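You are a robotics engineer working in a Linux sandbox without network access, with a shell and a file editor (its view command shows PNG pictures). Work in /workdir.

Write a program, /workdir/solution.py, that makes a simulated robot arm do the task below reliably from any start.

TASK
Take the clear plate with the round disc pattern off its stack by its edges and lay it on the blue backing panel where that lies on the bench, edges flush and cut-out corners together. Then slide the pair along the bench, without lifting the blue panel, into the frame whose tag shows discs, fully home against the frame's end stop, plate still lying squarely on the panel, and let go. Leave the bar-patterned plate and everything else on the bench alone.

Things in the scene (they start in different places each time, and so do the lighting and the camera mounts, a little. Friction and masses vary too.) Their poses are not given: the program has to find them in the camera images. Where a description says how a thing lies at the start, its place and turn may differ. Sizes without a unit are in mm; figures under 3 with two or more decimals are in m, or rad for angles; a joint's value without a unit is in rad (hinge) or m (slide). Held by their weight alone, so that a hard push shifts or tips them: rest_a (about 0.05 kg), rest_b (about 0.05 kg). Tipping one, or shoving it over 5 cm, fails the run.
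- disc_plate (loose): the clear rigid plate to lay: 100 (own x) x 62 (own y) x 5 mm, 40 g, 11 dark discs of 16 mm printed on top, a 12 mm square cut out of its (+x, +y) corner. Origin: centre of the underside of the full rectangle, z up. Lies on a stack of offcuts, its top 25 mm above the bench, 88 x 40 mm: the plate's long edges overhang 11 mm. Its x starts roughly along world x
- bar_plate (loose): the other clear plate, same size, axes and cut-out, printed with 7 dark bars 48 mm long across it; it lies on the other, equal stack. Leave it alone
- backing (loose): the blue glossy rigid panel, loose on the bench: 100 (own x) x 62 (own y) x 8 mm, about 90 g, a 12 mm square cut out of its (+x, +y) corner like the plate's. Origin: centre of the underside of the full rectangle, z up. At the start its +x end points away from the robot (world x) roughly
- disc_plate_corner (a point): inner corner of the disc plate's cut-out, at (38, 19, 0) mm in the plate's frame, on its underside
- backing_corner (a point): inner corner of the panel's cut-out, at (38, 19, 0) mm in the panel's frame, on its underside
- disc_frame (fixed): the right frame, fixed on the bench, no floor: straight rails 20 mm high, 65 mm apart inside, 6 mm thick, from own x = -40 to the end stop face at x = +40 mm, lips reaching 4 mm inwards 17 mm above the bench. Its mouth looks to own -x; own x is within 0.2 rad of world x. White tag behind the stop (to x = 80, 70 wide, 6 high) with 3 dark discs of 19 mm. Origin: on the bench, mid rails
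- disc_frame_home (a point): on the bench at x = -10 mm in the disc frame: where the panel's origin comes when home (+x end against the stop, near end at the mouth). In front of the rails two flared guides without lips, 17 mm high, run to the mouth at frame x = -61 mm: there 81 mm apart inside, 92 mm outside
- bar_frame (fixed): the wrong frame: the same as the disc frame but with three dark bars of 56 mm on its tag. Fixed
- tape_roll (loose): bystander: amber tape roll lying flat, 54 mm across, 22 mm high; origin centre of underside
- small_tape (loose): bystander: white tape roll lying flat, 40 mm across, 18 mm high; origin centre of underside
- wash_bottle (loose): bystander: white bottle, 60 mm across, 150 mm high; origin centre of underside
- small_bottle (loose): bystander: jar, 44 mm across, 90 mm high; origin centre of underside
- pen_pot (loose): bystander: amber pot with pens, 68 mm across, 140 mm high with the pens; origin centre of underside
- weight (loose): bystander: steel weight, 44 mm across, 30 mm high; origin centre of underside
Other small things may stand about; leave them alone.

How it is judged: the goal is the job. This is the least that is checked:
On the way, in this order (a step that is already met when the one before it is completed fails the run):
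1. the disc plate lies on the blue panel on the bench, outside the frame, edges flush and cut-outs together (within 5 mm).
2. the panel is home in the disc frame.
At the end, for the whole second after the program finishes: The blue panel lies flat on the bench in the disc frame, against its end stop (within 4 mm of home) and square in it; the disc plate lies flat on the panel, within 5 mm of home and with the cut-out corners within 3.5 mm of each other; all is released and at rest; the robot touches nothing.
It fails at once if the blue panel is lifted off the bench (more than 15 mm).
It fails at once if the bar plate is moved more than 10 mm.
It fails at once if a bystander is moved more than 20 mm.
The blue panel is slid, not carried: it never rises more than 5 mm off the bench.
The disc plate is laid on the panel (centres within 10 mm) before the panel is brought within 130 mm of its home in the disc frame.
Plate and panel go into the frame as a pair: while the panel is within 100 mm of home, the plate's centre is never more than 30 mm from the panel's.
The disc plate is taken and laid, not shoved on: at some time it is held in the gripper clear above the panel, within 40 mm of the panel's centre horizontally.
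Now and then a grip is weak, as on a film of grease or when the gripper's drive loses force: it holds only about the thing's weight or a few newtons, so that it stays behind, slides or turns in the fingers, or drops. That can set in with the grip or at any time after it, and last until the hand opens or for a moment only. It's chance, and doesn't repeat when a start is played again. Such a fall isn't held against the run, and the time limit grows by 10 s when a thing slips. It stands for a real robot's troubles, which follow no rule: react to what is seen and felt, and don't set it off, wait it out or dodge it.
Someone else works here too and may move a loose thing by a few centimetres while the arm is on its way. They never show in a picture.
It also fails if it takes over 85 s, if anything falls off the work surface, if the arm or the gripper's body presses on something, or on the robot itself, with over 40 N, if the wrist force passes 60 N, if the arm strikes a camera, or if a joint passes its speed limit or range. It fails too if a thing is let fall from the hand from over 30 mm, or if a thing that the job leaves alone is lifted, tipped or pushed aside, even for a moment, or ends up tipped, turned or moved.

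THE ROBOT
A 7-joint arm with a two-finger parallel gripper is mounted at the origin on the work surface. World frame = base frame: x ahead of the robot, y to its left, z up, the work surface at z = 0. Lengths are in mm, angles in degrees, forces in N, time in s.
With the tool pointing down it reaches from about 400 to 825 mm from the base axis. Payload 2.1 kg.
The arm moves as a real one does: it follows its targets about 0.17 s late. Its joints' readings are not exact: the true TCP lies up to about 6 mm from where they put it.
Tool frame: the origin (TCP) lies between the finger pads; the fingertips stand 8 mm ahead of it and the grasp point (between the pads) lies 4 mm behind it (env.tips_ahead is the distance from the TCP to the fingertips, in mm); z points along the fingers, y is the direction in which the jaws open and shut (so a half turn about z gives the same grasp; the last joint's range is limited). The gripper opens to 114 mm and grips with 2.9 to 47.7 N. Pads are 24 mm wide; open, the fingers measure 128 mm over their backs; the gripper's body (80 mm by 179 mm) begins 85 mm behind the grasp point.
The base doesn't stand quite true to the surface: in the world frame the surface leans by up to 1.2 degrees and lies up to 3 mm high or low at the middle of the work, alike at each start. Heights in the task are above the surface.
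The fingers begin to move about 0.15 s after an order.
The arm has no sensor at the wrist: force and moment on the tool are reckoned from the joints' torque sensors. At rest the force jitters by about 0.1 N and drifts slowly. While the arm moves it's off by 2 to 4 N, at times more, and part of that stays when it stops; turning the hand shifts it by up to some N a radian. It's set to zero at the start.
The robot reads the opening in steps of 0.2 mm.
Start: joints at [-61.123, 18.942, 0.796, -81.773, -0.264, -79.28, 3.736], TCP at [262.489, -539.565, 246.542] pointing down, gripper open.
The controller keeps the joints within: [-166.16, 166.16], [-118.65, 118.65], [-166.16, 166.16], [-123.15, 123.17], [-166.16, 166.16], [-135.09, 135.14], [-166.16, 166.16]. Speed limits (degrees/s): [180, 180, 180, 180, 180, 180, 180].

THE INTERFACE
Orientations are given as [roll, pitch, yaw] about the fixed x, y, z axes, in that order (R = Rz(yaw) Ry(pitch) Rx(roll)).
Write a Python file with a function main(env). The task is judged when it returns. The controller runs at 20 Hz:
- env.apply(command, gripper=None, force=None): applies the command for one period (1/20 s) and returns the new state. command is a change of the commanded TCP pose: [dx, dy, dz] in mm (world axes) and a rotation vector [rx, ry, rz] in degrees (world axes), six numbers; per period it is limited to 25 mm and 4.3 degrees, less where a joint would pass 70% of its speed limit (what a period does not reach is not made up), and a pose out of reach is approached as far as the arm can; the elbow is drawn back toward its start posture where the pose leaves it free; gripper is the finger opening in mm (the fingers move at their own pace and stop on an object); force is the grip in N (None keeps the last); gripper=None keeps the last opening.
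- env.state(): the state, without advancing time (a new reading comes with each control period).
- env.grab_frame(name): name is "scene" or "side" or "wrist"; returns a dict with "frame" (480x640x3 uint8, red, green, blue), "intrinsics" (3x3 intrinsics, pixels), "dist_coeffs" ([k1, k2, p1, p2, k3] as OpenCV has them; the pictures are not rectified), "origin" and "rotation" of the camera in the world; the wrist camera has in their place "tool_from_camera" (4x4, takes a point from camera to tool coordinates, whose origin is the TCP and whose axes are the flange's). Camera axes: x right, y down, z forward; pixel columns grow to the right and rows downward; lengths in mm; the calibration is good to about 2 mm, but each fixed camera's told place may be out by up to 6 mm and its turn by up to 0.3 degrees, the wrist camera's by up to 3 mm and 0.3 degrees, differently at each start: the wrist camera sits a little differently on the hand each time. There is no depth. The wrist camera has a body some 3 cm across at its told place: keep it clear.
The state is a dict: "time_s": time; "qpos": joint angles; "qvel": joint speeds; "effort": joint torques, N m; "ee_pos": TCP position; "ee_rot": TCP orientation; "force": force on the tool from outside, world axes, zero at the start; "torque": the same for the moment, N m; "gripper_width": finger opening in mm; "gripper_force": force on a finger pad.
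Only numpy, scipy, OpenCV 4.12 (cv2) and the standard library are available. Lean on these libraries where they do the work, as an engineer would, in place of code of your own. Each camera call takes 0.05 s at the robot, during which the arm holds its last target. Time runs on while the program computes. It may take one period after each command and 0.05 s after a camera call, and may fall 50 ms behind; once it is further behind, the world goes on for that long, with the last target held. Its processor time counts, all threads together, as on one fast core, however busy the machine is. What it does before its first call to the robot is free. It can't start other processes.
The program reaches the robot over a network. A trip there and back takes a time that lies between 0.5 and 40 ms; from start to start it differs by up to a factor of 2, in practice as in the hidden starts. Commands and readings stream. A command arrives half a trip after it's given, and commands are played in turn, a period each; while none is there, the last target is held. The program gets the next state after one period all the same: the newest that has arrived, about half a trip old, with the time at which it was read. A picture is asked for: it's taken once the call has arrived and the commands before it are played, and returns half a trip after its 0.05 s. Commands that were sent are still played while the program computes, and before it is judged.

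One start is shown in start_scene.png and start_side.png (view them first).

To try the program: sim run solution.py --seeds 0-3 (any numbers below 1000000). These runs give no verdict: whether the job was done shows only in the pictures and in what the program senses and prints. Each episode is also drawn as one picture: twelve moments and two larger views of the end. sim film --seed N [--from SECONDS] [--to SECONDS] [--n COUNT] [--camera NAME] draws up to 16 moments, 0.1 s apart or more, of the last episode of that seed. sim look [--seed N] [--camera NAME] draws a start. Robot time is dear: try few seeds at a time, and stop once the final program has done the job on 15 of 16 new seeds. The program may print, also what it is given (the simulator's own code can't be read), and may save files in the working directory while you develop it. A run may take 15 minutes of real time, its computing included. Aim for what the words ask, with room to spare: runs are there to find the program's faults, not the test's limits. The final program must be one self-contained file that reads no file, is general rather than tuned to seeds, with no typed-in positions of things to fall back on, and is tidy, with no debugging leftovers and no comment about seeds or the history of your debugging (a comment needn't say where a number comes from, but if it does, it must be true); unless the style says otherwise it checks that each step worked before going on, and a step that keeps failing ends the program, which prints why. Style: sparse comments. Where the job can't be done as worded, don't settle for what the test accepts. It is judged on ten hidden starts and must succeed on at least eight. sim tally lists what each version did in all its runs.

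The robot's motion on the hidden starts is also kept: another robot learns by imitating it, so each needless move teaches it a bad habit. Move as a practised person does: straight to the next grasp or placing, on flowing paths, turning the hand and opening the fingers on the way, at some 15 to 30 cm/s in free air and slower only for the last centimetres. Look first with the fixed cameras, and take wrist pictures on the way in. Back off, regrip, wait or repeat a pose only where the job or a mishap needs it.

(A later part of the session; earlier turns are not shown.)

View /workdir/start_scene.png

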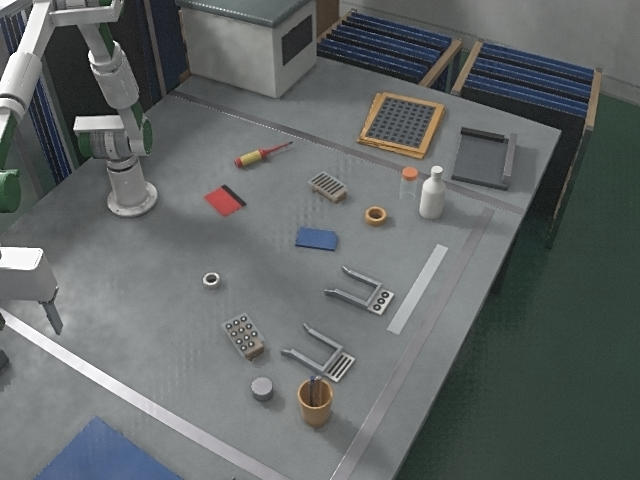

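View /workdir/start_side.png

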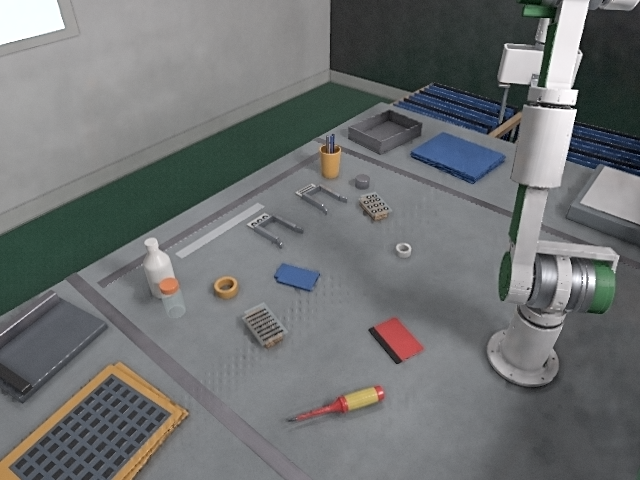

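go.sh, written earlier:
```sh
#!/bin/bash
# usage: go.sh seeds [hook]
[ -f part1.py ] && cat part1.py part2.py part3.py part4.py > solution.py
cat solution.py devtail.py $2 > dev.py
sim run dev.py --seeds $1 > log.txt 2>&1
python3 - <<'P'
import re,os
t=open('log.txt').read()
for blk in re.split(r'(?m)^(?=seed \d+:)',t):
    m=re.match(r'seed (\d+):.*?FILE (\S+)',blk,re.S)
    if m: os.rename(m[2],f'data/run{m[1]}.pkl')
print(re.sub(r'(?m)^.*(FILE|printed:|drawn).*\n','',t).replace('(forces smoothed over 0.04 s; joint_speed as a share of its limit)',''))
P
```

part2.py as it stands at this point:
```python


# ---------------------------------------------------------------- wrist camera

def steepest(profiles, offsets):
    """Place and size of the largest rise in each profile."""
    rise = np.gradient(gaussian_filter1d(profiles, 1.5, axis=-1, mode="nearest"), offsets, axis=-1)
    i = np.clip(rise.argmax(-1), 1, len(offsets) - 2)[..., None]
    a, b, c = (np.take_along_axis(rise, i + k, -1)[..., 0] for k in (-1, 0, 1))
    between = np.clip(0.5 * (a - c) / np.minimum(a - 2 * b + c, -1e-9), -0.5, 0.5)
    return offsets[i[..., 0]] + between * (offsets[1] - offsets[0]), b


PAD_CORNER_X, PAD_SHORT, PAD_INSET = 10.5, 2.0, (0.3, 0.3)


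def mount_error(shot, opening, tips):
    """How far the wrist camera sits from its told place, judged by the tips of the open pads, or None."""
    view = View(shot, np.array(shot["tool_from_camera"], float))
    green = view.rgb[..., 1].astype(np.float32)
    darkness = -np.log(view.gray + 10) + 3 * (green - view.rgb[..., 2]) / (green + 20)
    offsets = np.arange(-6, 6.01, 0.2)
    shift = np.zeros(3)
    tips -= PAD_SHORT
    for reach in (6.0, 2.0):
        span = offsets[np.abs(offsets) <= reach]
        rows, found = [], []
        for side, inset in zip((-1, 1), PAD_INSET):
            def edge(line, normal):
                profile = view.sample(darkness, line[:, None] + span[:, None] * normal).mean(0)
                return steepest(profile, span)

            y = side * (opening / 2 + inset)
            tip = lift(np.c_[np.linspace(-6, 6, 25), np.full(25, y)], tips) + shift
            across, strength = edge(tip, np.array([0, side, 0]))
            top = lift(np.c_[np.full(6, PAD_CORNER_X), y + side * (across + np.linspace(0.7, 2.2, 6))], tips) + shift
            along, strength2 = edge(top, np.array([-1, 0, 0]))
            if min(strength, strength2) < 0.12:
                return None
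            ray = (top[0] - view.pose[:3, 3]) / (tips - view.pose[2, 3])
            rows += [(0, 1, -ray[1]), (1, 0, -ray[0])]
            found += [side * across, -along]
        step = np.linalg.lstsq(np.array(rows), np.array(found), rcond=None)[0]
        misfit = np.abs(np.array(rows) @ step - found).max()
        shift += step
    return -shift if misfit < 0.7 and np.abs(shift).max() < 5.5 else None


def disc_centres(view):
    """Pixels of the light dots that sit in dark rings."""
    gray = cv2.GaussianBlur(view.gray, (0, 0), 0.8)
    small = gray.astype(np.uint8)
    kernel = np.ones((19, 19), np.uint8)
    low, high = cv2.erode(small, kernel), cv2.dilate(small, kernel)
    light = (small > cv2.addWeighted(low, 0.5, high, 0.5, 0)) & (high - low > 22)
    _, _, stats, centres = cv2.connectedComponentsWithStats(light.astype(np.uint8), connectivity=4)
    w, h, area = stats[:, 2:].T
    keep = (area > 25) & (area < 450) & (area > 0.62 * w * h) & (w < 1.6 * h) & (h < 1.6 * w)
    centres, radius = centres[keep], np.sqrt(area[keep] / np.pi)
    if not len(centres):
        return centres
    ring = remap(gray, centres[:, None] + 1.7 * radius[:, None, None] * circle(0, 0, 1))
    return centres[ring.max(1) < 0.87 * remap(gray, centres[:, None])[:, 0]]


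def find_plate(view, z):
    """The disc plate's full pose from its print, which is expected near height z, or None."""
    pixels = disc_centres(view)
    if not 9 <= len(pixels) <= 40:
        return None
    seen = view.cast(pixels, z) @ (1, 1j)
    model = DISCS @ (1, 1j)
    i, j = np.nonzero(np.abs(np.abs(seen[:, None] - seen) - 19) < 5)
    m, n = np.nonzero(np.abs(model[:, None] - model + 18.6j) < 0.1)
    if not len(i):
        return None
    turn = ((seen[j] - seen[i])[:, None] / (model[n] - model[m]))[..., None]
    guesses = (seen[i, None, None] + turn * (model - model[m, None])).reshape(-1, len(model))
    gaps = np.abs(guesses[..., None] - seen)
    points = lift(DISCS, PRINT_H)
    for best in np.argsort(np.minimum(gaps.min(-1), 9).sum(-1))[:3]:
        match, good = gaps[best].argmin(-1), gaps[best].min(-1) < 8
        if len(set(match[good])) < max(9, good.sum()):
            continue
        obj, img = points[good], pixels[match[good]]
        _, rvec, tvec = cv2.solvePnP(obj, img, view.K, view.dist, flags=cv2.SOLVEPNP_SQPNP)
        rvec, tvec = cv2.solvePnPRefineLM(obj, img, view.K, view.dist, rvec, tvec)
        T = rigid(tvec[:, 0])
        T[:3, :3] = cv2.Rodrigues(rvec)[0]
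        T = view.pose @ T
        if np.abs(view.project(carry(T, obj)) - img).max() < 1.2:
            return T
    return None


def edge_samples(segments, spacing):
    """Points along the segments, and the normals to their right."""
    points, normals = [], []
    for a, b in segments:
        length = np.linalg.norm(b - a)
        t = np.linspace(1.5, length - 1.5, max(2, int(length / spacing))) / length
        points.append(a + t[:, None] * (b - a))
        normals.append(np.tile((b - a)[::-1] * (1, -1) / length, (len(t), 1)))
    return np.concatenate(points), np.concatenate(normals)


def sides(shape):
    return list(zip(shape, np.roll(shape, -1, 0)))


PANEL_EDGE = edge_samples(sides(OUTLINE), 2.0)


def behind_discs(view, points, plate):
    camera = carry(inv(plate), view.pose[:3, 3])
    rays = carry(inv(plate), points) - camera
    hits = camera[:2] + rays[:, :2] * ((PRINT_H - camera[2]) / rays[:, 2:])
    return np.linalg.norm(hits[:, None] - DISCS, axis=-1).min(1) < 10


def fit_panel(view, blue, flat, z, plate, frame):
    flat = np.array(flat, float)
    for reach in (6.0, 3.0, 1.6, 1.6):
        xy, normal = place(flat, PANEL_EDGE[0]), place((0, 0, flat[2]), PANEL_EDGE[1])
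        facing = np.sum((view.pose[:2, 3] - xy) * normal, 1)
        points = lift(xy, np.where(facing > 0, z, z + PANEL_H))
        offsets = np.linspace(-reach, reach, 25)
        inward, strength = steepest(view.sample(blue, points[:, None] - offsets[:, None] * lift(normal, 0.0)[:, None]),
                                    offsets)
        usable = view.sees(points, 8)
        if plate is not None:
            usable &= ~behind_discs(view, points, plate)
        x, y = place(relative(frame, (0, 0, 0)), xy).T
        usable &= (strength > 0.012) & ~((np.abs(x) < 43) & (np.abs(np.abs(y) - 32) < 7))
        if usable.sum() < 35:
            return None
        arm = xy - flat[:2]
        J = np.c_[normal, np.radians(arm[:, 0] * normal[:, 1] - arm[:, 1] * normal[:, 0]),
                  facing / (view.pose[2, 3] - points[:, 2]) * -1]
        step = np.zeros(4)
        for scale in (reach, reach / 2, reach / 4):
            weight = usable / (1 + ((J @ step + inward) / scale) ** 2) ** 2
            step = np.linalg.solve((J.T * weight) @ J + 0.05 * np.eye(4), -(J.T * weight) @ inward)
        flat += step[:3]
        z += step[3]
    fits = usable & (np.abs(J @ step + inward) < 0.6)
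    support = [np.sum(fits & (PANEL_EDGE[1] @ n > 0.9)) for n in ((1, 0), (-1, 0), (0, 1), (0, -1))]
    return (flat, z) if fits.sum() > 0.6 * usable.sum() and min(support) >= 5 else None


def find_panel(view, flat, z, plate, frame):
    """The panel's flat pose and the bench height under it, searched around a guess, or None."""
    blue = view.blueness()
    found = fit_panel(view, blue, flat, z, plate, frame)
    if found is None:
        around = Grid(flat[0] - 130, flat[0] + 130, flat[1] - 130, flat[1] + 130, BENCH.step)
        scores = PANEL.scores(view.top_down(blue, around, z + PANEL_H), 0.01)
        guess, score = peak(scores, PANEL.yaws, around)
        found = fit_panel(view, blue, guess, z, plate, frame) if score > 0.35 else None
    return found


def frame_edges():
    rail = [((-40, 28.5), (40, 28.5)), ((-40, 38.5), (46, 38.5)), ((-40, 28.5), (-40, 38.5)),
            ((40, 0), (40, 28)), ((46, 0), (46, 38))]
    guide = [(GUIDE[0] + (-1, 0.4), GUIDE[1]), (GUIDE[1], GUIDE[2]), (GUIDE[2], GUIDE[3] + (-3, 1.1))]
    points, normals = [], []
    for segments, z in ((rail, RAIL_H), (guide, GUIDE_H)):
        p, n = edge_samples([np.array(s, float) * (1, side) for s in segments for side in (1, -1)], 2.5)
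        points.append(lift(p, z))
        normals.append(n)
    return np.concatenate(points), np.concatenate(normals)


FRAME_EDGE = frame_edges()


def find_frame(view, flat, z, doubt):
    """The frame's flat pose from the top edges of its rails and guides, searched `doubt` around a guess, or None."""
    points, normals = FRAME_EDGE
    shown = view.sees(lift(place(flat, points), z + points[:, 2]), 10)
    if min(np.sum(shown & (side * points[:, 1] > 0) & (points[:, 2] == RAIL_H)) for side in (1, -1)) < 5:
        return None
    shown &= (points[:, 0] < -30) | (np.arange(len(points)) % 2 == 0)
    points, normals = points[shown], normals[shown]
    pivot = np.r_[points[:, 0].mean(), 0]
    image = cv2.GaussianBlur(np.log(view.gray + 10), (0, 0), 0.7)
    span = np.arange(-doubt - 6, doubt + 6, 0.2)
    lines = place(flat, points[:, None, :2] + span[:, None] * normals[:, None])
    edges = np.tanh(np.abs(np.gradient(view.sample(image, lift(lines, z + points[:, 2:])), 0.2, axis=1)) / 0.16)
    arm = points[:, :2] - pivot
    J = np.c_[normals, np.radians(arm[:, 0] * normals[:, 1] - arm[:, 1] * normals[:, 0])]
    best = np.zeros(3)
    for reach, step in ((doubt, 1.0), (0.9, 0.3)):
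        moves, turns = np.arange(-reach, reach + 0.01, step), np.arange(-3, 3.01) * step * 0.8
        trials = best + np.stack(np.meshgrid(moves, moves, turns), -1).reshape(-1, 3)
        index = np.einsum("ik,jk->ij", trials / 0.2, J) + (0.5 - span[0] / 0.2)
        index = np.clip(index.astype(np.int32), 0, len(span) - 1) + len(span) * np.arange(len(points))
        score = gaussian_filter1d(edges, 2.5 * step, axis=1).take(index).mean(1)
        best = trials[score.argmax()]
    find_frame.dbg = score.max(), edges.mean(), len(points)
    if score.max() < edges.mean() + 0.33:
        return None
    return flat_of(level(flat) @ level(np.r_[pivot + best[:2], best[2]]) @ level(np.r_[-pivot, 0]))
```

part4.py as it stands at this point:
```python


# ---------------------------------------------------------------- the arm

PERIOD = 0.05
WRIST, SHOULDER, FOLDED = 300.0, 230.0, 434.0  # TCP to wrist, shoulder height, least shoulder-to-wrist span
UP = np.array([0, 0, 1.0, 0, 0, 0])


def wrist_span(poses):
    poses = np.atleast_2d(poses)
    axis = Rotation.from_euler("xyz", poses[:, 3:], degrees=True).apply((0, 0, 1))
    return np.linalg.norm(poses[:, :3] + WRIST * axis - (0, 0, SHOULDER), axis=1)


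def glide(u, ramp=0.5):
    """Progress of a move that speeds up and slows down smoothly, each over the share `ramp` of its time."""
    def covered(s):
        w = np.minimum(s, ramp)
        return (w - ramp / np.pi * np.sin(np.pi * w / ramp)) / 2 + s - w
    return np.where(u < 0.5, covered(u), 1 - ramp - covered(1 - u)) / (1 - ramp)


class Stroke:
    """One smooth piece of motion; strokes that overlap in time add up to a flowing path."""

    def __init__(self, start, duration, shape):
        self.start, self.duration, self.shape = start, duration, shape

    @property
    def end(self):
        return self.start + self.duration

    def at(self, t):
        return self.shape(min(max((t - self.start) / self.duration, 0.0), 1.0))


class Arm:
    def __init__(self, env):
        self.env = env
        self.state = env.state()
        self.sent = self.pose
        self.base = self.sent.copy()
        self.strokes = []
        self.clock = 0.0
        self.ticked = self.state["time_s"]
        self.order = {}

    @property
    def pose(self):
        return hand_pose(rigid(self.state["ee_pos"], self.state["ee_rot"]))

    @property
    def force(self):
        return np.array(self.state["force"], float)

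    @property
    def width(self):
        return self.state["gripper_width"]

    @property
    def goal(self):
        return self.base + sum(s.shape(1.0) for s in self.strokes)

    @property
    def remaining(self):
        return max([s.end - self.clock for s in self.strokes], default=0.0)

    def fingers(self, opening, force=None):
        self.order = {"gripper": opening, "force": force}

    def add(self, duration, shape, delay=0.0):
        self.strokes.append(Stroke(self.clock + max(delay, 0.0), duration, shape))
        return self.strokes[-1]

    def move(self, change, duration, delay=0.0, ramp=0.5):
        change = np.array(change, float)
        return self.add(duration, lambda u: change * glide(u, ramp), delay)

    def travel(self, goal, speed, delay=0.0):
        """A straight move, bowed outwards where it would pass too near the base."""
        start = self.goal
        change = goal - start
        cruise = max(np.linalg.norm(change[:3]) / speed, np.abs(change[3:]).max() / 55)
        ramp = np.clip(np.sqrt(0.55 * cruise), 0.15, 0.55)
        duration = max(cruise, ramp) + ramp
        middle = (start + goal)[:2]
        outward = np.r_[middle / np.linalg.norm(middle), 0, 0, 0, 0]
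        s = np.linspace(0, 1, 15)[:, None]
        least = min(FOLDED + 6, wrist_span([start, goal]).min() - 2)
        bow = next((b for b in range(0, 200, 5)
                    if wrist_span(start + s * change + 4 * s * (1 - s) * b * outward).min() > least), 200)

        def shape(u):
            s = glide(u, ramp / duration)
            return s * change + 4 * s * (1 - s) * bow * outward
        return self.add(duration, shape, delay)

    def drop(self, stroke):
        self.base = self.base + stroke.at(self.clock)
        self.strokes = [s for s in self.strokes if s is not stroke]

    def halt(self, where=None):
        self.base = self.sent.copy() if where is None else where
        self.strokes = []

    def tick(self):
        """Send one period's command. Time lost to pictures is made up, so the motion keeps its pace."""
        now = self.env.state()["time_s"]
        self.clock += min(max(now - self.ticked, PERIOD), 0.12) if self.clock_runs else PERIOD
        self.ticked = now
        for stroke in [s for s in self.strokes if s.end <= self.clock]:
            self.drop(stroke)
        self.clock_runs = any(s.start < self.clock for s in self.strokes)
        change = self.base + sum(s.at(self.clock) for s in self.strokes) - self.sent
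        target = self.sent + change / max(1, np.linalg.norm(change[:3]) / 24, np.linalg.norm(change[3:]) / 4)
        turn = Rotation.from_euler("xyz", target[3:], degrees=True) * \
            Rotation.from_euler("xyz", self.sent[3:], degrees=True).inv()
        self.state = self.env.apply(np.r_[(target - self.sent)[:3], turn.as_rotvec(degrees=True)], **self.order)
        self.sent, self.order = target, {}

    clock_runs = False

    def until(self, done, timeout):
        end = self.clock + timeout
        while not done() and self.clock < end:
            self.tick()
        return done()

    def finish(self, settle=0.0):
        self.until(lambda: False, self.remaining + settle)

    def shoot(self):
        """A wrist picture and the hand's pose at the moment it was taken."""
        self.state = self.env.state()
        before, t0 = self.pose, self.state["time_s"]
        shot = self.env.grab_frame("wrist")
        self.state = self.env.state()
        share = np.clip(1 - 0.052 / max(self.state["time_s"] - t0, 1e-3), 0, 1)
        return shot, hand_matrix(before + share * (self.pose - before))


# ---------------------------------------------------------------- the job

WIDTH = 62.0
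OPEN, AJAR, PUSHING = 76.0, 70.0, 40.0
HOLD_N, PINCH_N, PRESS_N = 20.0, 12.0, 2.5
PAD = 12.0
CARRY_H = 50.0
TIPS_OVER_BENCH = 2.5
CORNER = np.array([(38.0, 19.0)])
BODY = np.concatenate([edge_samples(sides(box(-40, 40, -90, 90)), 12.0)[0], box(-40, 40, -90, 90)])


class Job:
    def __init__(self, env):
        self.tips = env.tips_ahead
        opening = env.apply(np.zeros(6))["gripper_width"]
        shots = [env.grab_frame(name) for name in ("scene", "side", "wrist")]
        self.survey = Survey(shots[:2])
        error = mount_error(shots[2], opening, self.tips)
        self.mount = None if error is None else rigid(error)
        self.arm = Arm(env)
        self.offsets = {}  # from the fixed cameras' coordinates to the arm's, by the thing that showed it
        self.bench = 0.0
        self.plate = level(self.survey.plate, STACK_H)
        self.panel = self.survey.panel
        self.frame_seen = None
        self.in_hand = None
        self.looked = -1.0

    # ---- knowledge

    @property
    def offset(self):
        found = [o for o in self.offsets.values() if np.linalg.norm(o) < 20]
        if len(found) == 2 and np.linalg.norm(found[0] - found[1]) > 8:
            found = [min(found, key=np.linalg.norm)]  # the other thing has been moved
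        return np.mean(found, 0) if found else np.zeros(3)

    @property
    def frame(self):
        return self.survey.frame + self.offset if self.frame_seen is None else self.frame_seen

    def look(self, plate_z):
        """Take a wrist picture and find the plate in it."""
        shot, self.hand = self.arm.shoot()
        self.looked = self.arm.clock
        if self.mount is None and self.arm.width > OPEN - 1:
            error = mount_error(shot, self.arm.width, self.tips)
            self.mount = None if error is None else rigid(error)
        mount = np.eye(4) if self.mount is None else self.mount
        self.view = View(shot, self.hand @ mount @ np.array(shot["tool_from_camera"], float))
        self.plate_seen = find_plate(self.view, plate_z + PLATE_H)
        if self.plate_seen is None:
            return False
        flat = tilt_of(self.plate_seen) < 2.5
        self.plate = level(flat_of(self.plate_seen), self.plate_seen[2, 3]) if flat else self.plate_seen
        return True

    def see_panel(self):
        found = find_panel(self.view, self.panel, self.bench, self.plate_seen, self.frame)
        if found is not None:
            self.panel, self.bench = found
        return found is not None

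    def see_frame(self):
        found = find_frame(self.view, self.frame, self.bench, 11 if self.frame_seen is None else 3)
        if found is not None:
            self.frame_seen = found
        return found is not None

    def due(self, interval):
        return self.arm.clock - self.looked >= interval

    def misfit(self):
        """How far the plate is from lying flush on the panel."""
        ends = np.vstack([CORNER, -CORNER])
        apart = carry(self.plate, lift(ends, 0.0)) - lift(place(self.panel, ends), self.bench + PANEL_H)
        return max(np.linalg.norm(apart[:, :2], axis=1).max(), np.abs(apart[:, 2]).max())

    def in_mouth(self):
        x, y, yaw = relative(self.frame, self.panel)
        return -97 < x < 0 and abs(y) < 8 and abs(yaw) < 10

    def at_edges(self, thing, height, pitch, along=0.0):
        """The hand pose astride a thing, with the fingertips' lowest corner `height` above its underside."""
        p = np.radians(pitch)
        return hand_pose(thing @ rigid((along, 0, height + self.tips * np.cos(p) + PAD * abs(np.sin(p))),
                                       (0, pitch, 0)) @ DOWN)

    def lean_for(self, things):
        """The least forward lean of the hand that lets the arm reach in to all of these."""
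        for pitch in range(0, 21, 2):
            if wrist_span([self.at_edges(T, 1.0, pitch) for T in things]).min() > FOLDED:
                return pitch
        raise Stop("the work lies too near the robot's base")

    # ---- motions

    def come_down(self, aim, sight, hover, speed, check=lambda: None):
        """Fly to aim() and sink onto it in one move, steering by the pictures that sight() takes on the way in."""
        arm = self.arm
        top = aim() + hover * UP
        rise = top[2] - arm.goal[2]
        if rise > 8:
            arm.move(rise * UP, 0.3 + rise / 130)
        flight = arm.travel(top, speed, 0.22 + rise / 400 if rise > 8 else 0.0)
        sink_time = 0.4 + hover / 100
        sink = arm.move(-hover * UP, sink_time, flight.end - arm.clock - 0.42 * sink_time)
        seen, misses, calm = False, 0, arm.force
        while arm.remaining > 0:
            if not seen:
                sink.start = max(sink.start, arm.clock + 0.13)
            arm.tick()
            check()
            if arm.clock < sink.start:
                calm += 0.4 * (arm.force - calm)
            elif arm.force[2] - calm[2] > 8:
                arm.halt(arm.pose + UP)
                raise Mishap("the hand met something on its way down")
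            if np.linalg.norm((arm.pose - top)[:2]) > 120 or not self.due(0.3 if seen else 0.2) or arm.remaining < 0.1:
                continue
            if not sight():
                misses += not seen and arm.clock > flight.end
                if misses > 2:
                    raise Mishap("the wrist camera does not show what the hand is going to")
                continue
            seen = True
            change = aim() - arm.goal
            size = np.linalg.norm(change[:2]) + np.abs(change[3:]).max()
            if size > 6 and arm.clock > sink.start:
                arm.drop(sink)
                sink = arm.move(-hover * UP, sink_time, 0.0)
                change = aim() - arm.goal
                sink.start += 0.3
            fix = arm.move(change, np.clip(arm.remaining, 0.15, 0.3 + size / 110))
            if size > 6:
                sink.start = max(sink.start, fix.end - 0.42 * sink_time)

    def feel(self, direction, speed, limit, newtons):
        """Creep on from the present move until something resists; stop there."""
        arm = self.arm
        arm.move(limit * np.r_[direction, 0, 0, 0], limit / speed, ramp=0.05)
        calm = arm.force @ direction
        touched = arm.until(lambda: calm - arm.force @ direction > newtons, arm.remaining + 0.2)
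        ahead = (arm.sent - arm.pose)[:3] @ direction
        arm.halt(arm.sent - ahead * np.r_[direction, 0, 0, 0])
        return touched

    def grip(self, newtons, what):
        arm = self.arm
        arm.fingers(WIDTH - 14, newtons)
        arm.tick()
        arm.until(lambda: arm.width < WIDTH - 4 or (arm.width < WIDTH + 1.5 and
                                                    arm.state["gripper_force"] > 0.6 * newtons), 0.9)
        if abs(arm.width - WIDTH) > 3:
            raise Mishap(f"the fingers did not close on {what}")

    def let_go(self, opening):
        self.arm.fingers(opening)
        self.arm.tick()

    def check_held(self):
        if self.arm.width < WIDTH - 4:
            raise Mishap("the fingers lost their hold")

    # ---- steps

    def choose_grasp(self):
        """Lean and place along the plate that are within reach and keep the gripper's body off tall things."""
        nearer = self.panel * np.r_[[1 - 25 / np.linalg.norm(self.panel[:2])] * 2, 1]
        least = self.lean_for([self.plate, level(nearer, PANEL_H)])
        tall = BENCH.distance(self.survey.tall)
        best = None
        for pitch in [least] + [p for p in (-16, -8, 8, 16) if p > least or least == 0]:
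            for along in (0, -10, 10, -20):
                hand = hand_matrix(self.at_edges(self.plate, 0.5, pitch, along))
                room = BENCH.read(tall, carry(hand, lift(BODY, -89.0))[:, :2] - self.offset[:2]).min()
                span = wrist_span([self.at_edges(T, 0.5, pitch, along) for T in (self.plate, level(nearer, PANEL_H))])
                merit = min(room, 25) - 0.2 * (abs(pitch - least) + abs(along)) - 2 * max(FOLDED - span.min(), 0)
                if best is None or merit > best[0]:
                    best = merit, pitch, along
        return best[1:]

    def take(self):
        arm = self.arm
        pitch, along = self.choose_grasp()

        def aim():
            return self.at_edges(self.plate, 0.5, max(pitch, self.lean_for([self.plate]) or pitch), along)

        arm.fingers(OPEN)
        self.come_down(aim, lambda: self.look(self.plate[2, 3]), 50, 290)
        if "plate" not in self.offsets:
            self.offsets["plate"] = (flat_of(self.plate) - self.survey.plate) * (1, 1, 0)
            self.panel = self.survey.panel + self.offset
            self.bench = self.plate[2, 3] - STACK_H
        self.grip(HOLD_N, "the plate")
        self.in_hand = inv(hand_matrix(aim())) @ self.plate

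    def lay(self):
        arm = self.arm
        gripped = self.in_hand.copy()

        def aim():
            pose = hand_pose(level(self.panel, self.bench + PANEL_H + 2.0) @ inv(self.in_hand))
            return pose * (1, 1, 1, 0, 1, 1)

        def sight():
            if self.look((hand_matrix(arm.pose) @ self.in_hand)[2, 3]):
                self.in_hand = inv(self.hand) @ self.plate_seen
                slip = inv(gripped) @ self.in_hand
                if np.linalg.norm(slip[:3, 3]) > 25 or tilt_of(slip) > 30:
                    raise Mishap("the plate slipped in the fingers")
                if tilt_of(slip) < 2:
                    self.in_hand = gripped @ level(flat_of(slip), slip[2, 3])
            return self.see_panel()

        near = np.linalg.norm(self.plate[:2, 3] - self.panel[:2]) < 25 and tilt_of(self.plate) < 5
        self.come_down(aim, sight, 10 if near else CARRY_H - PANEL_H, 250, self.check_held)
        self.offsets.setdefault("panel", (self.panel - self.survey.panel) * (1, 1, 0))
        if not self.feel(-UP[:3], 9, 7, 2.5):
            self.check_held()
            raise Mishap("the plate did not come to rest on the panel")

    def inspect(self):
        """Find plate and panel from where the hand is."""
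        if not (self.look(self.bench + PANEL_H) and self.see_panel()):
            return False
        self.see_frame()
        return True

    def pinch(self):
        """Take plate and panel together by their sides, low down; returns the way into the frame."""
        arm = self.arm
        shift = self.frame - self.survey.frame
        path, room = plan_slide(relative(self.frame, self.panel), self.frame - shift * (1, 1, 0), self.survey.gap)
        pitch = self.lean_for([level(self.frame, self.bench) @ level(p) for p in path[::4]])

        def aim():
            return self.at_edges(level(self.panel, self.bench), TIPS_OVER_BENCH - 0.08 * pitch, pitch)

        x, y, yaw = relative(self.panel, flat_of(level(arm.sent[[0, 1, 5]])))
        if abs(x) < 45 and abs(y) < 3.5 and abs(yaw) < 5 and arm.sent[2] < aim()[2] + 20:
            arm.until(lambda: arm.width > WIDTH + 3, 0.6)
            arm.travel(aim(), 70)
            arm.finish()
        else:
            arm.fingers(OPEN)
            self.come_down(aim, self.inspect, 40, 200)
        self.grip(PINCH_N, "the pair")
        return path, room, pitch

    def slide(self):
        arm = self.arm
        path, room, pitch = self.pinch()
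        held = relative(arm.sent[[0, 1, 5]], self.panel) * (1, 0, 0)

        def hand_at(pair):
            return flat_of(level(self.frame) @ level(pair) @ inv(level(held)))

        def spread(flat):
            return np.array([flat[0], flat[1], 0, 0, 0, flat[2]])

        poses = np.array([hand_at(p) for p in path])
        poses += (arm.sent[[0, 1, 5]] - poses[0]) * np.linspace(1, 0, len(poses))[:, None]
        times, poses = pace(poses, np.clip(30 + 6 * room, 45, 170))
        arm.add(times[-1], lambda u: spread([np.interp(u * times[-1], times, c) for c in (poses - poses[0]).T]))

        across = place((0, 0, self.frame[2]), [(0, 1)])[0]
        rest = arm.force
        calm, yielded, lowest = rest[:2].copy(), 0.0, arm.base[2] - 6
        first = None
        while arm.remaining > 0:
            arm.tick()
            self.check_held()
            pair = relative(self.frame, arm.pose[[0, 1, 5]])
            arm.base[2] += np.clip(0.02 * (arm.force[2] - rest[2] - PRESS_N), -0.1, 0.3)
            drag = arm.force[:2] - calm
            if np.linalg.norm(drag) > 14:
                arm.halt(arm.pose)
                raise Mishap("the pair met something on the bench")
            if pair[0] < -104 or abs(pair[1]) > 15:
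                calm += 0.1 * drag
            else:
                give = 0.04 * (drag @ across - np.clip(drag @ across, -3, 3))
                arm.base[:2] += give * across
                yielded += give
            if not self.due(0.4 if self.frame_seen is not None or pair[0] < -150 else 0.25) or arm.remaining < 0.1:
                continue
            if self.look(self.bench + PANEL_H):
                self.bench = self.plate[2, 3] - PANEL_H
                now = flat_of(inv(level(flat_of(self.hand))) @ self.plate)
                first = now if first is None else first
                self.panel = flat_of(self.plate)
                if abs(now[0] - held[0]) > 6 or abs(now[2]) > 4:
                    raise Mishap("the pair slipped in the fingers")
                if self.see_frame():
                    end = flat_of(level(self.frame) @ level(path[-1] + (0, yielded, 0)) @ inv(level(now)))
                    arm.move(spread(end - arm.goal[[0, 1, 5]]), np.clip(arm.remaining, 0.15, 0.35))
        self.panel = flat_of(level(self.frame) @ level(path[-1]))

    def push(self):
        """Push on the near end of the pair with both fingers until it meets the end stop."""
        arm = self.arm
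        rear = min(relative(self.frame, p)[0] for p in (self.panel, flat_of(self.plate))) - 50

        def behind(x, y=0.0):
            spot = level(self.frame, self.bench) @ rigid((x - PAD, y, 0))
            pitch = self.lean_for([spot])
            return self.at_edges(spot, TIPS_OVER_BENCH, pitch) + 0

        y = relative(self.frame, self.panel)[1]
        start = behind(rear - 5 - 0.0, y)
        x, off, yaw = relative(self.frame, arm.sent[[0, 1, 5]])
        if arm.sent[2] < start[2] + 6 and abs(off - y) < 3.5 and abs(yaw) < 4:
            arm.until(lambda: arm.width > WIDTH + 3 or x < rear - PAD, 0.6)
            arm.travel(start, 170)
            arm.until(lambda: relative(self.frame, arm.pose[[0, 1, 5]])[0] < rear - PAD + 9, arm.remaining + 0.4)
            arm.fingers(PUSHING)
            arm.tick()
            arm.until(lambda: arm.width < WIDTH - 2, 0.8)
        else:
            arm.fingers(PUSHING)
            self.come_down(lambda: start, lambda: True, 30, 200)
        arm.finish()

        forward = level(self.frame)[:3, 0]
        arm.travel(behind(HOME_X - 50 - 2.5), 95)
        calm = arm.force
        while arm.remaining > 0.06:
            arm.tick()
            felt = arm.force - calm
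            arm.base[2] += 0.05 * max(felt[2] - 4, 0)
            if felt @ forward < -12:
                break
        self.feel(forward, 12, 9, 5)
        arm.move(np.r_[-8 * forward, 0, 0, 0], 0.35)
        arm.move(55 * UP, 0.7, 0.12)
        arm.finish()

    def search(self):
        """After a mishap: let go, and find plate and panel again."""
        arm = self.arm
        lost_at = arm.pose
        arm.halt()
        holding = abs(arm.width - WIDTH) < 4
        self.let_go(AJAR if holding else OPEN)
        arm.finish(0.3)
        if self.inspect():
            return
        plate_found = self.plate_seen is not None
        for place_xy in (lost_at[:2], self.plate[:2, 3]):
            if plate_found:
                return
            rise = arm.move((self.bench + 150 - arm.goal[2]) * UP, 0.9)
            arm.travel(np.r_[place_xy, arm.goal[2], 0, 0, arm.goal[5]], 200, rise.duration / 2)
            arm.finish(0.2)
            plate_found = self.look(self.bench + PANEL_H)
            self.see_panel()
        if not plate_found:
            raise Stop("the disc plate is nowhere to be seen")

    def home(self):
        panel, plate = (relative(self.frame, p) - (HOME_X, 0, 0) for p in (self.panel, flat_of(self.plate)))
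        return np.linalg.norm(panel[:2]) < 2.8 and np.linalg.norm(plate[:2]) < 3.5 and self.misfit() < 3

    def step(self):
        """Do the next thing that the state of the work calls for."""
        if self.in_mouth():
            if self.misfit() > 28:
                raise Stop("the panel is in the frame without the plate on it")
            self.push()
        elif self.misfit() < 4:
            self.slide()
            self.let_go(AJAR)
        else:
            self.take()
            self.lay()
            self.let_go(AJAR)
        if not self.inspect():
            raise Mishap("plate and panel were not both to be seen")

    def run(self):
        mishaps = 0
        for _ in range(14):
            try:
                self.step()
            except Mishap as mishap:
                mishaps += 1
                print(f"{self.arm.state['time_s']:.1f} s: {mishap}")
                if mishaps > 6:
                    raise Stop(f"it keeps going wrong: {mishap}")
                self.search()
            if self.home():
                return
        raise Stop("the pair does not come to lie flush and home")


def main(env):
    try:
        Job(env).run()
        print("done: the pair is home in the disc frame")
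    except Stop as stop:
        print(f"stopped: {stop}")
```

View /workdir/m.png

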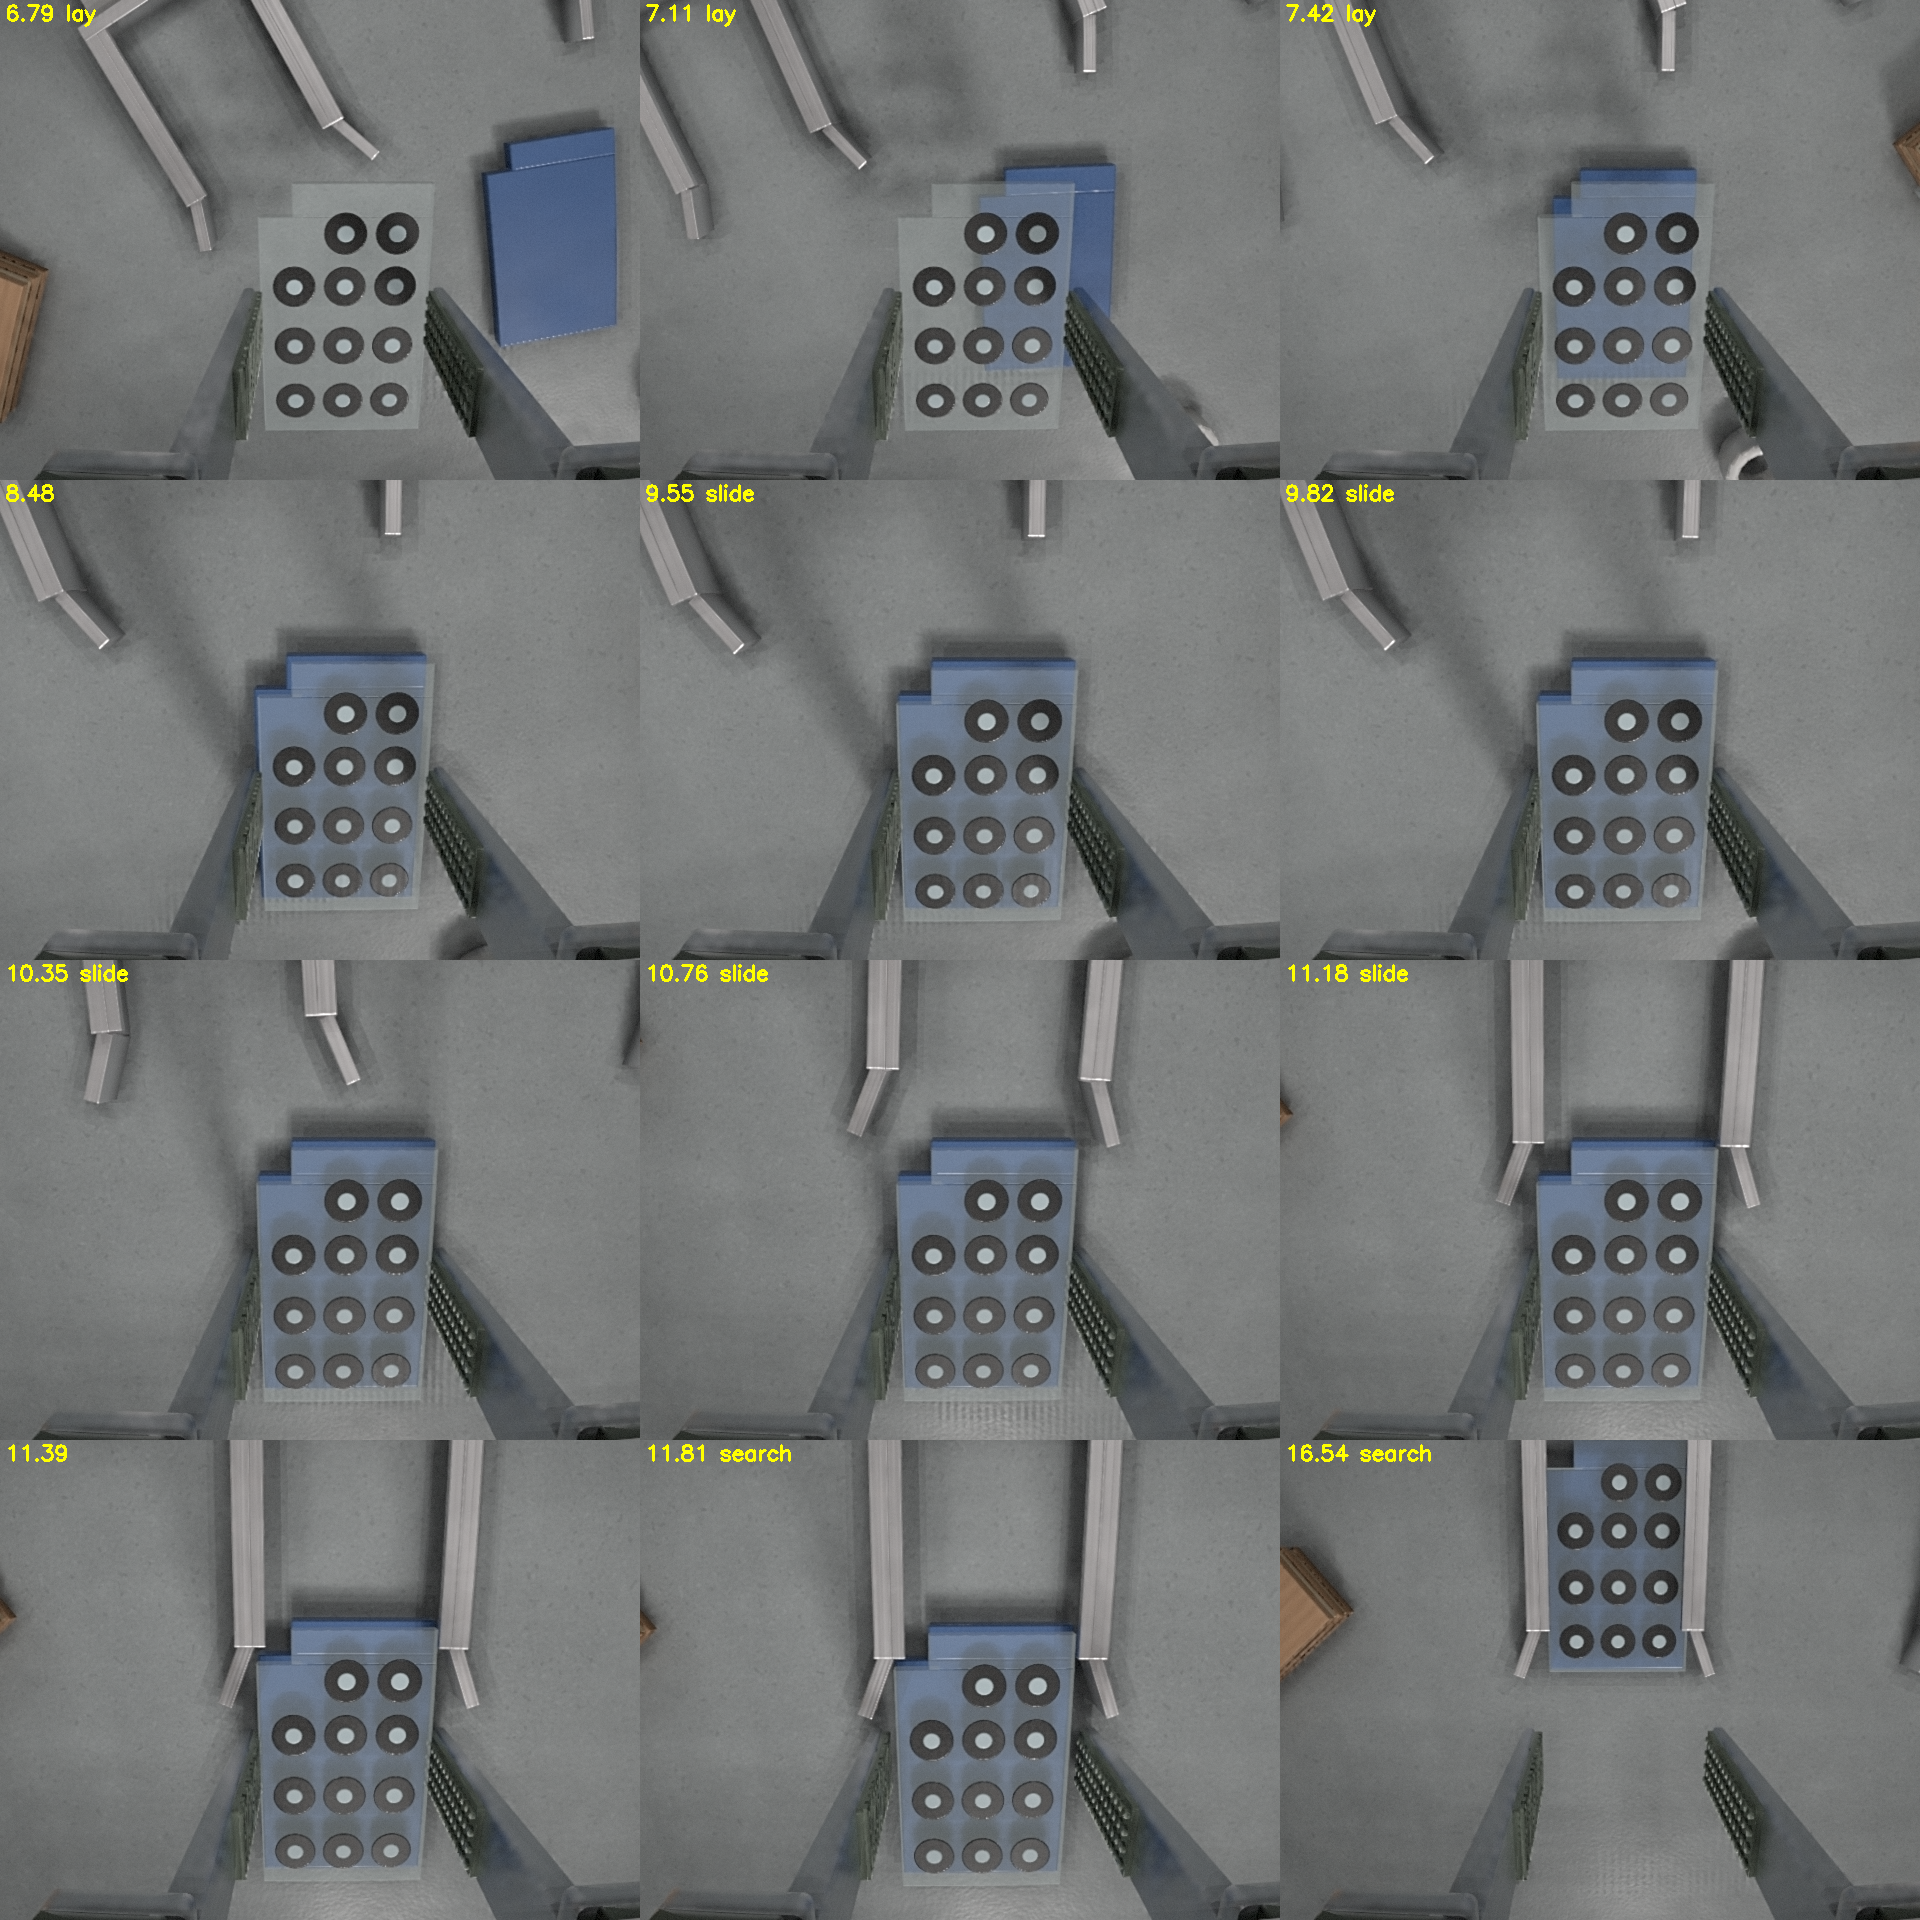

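```bash
cd /workdir; python3 - <<'E'
s=open('part2.py').read()
s=s.replace(".min(1) < 10\n",".min(1) < 9\n").replace("if usable.sum() < 35:","if usable.sum() < 30:")
s=s.replace("""    support = [np.sum(fits & (PANEL_EDGE[1] @ n > 0.9)) for n in ((1, 0), (-1, 0), (0, 1), (0, -1))]
    return (flat, z) if fits.sum() > 0.6 * usable.sum() and min(support) >= 5 else None""",
"""    front, rear, left, right = (np.sum(fits & (PANEL_EDGE[1] @ n > 0.9)) for n in ((1, 0), (-1, 0), (0, 1), (0, -1)))
    return (flat, z) if fits.sum() > 0.6 * usable.sum() and front + rear >= 12 and min(left, right) >= 4 else None""")
open('part2.py','w').write(s)
s=open('part4.py').read()
s=s.replace("PERIOD = 0.05\n","PERIOD = 0.05\nSTART = (262.489, -539.565, 246.542)  # the commanded TCP at the start, to which commands add up\n")
s=s.replace("self.sent = self.pose\n","self.sent = np.r_[START, 0, 0, self.pose[5]]\n")
s=s.replace('opening = env.apply(np.zeros(6))["gripper_width"]','opening = env.state()["gripper_width"]')
s=s.replace("        first = None\n","        self.looked = arm.clock\n").replace("                first = now if first is None else first\n","")
s=s.replace("0.4 if self.frame_seen is not None or pair[0] < -150 else 0.25","0.45 if self.frame_seen is not None or pair[0] < -150 else 0.3")
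s=s.replace("behind(HOME_X - 50 - 2.5)","behind(HOME_X - 50 - 1.0)")
s=s.replace("        self.feel(forward, 12, 9, 5)\n","        self.feel(forward, 12, 9, 4)\n        self.panel = flat_of(level(self.frame) @ rigid((relative(self.frame, arm.pose[[0, 1, 5]])[0] + PAD + 50, 0, 0)))\n")
s=s.replace("            self.slide()\n            self.let_go(AJAR)","            self.slide()\n            self.let_go(OPEN)")
open('part4.py','w').write(s)
E
./go.sh 1-4
```

```text
seed 1: ran (14.24 s, 0.47 s of it while the program computed)
  peaks : {'wrist_N': 9.24, 'joint_speed': 0.47}
    done: the pair is home in the disc frame
    END t=12.7 panel [-9.4 -0.3 -0.1] plate [-9.2  0.1 -0. ] offs [array([-2.2, -4.1, -0. ]), array([-1.8, -1.9, -0. ])] mount [0.1 2.2 0.7]
seed 2: ran (17.13 s, 0.68 s of it while the program computed)
  peaks : {'wrist_N': 8.95, 'joint_speed': 0.42}; upsets: ['backing was moved 19 mm at 3.1 s']
    done: the pair is home in the disc frame
    END t=15.7 panel [-9.3 -1.1  0.9] plate [-9.7 -1.4  0.1] offs [array([-1.5, -7.9, -0. ]), array([ 12.7, -17.2,  -0. ])] mount [ 1.1 -0.6 -0.2]
seed 3: ran (15.12 s, 0.51 s of it while the program computed)
  peaks : {'wrist_N': 9.18, 'joint_speed': 0.46}; upsets: ['backing was moved 25 mm at 4.5 s']
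    done: the pair is home in the disc frame
    END t=13.6 panel [-9.8  0.   0.6] plate [-9.8 -0.3 -0.1] offs [array([-7. ,  1.1,  0. ]), array([-16.2,  20.5,  -0. ])] mount [-1.1  0.1  1.1]
seed 4: ran (16.37 s, 0.46 s of it while the program computed)
  peaks : {'wrist_N': 17.64, 'joint_speed': 0.43}
    done: the pair is home in the disc frame
    END t=14.9 panel [-8.9  1.3 -0.1] plate [-9.2  1.6  0. ] offs [array([ 8.9, -5.4, -0. ]), array([ 4.8, -7.1, -0. ])] mount [-1.6  0.2 -2.2]
4 run
```

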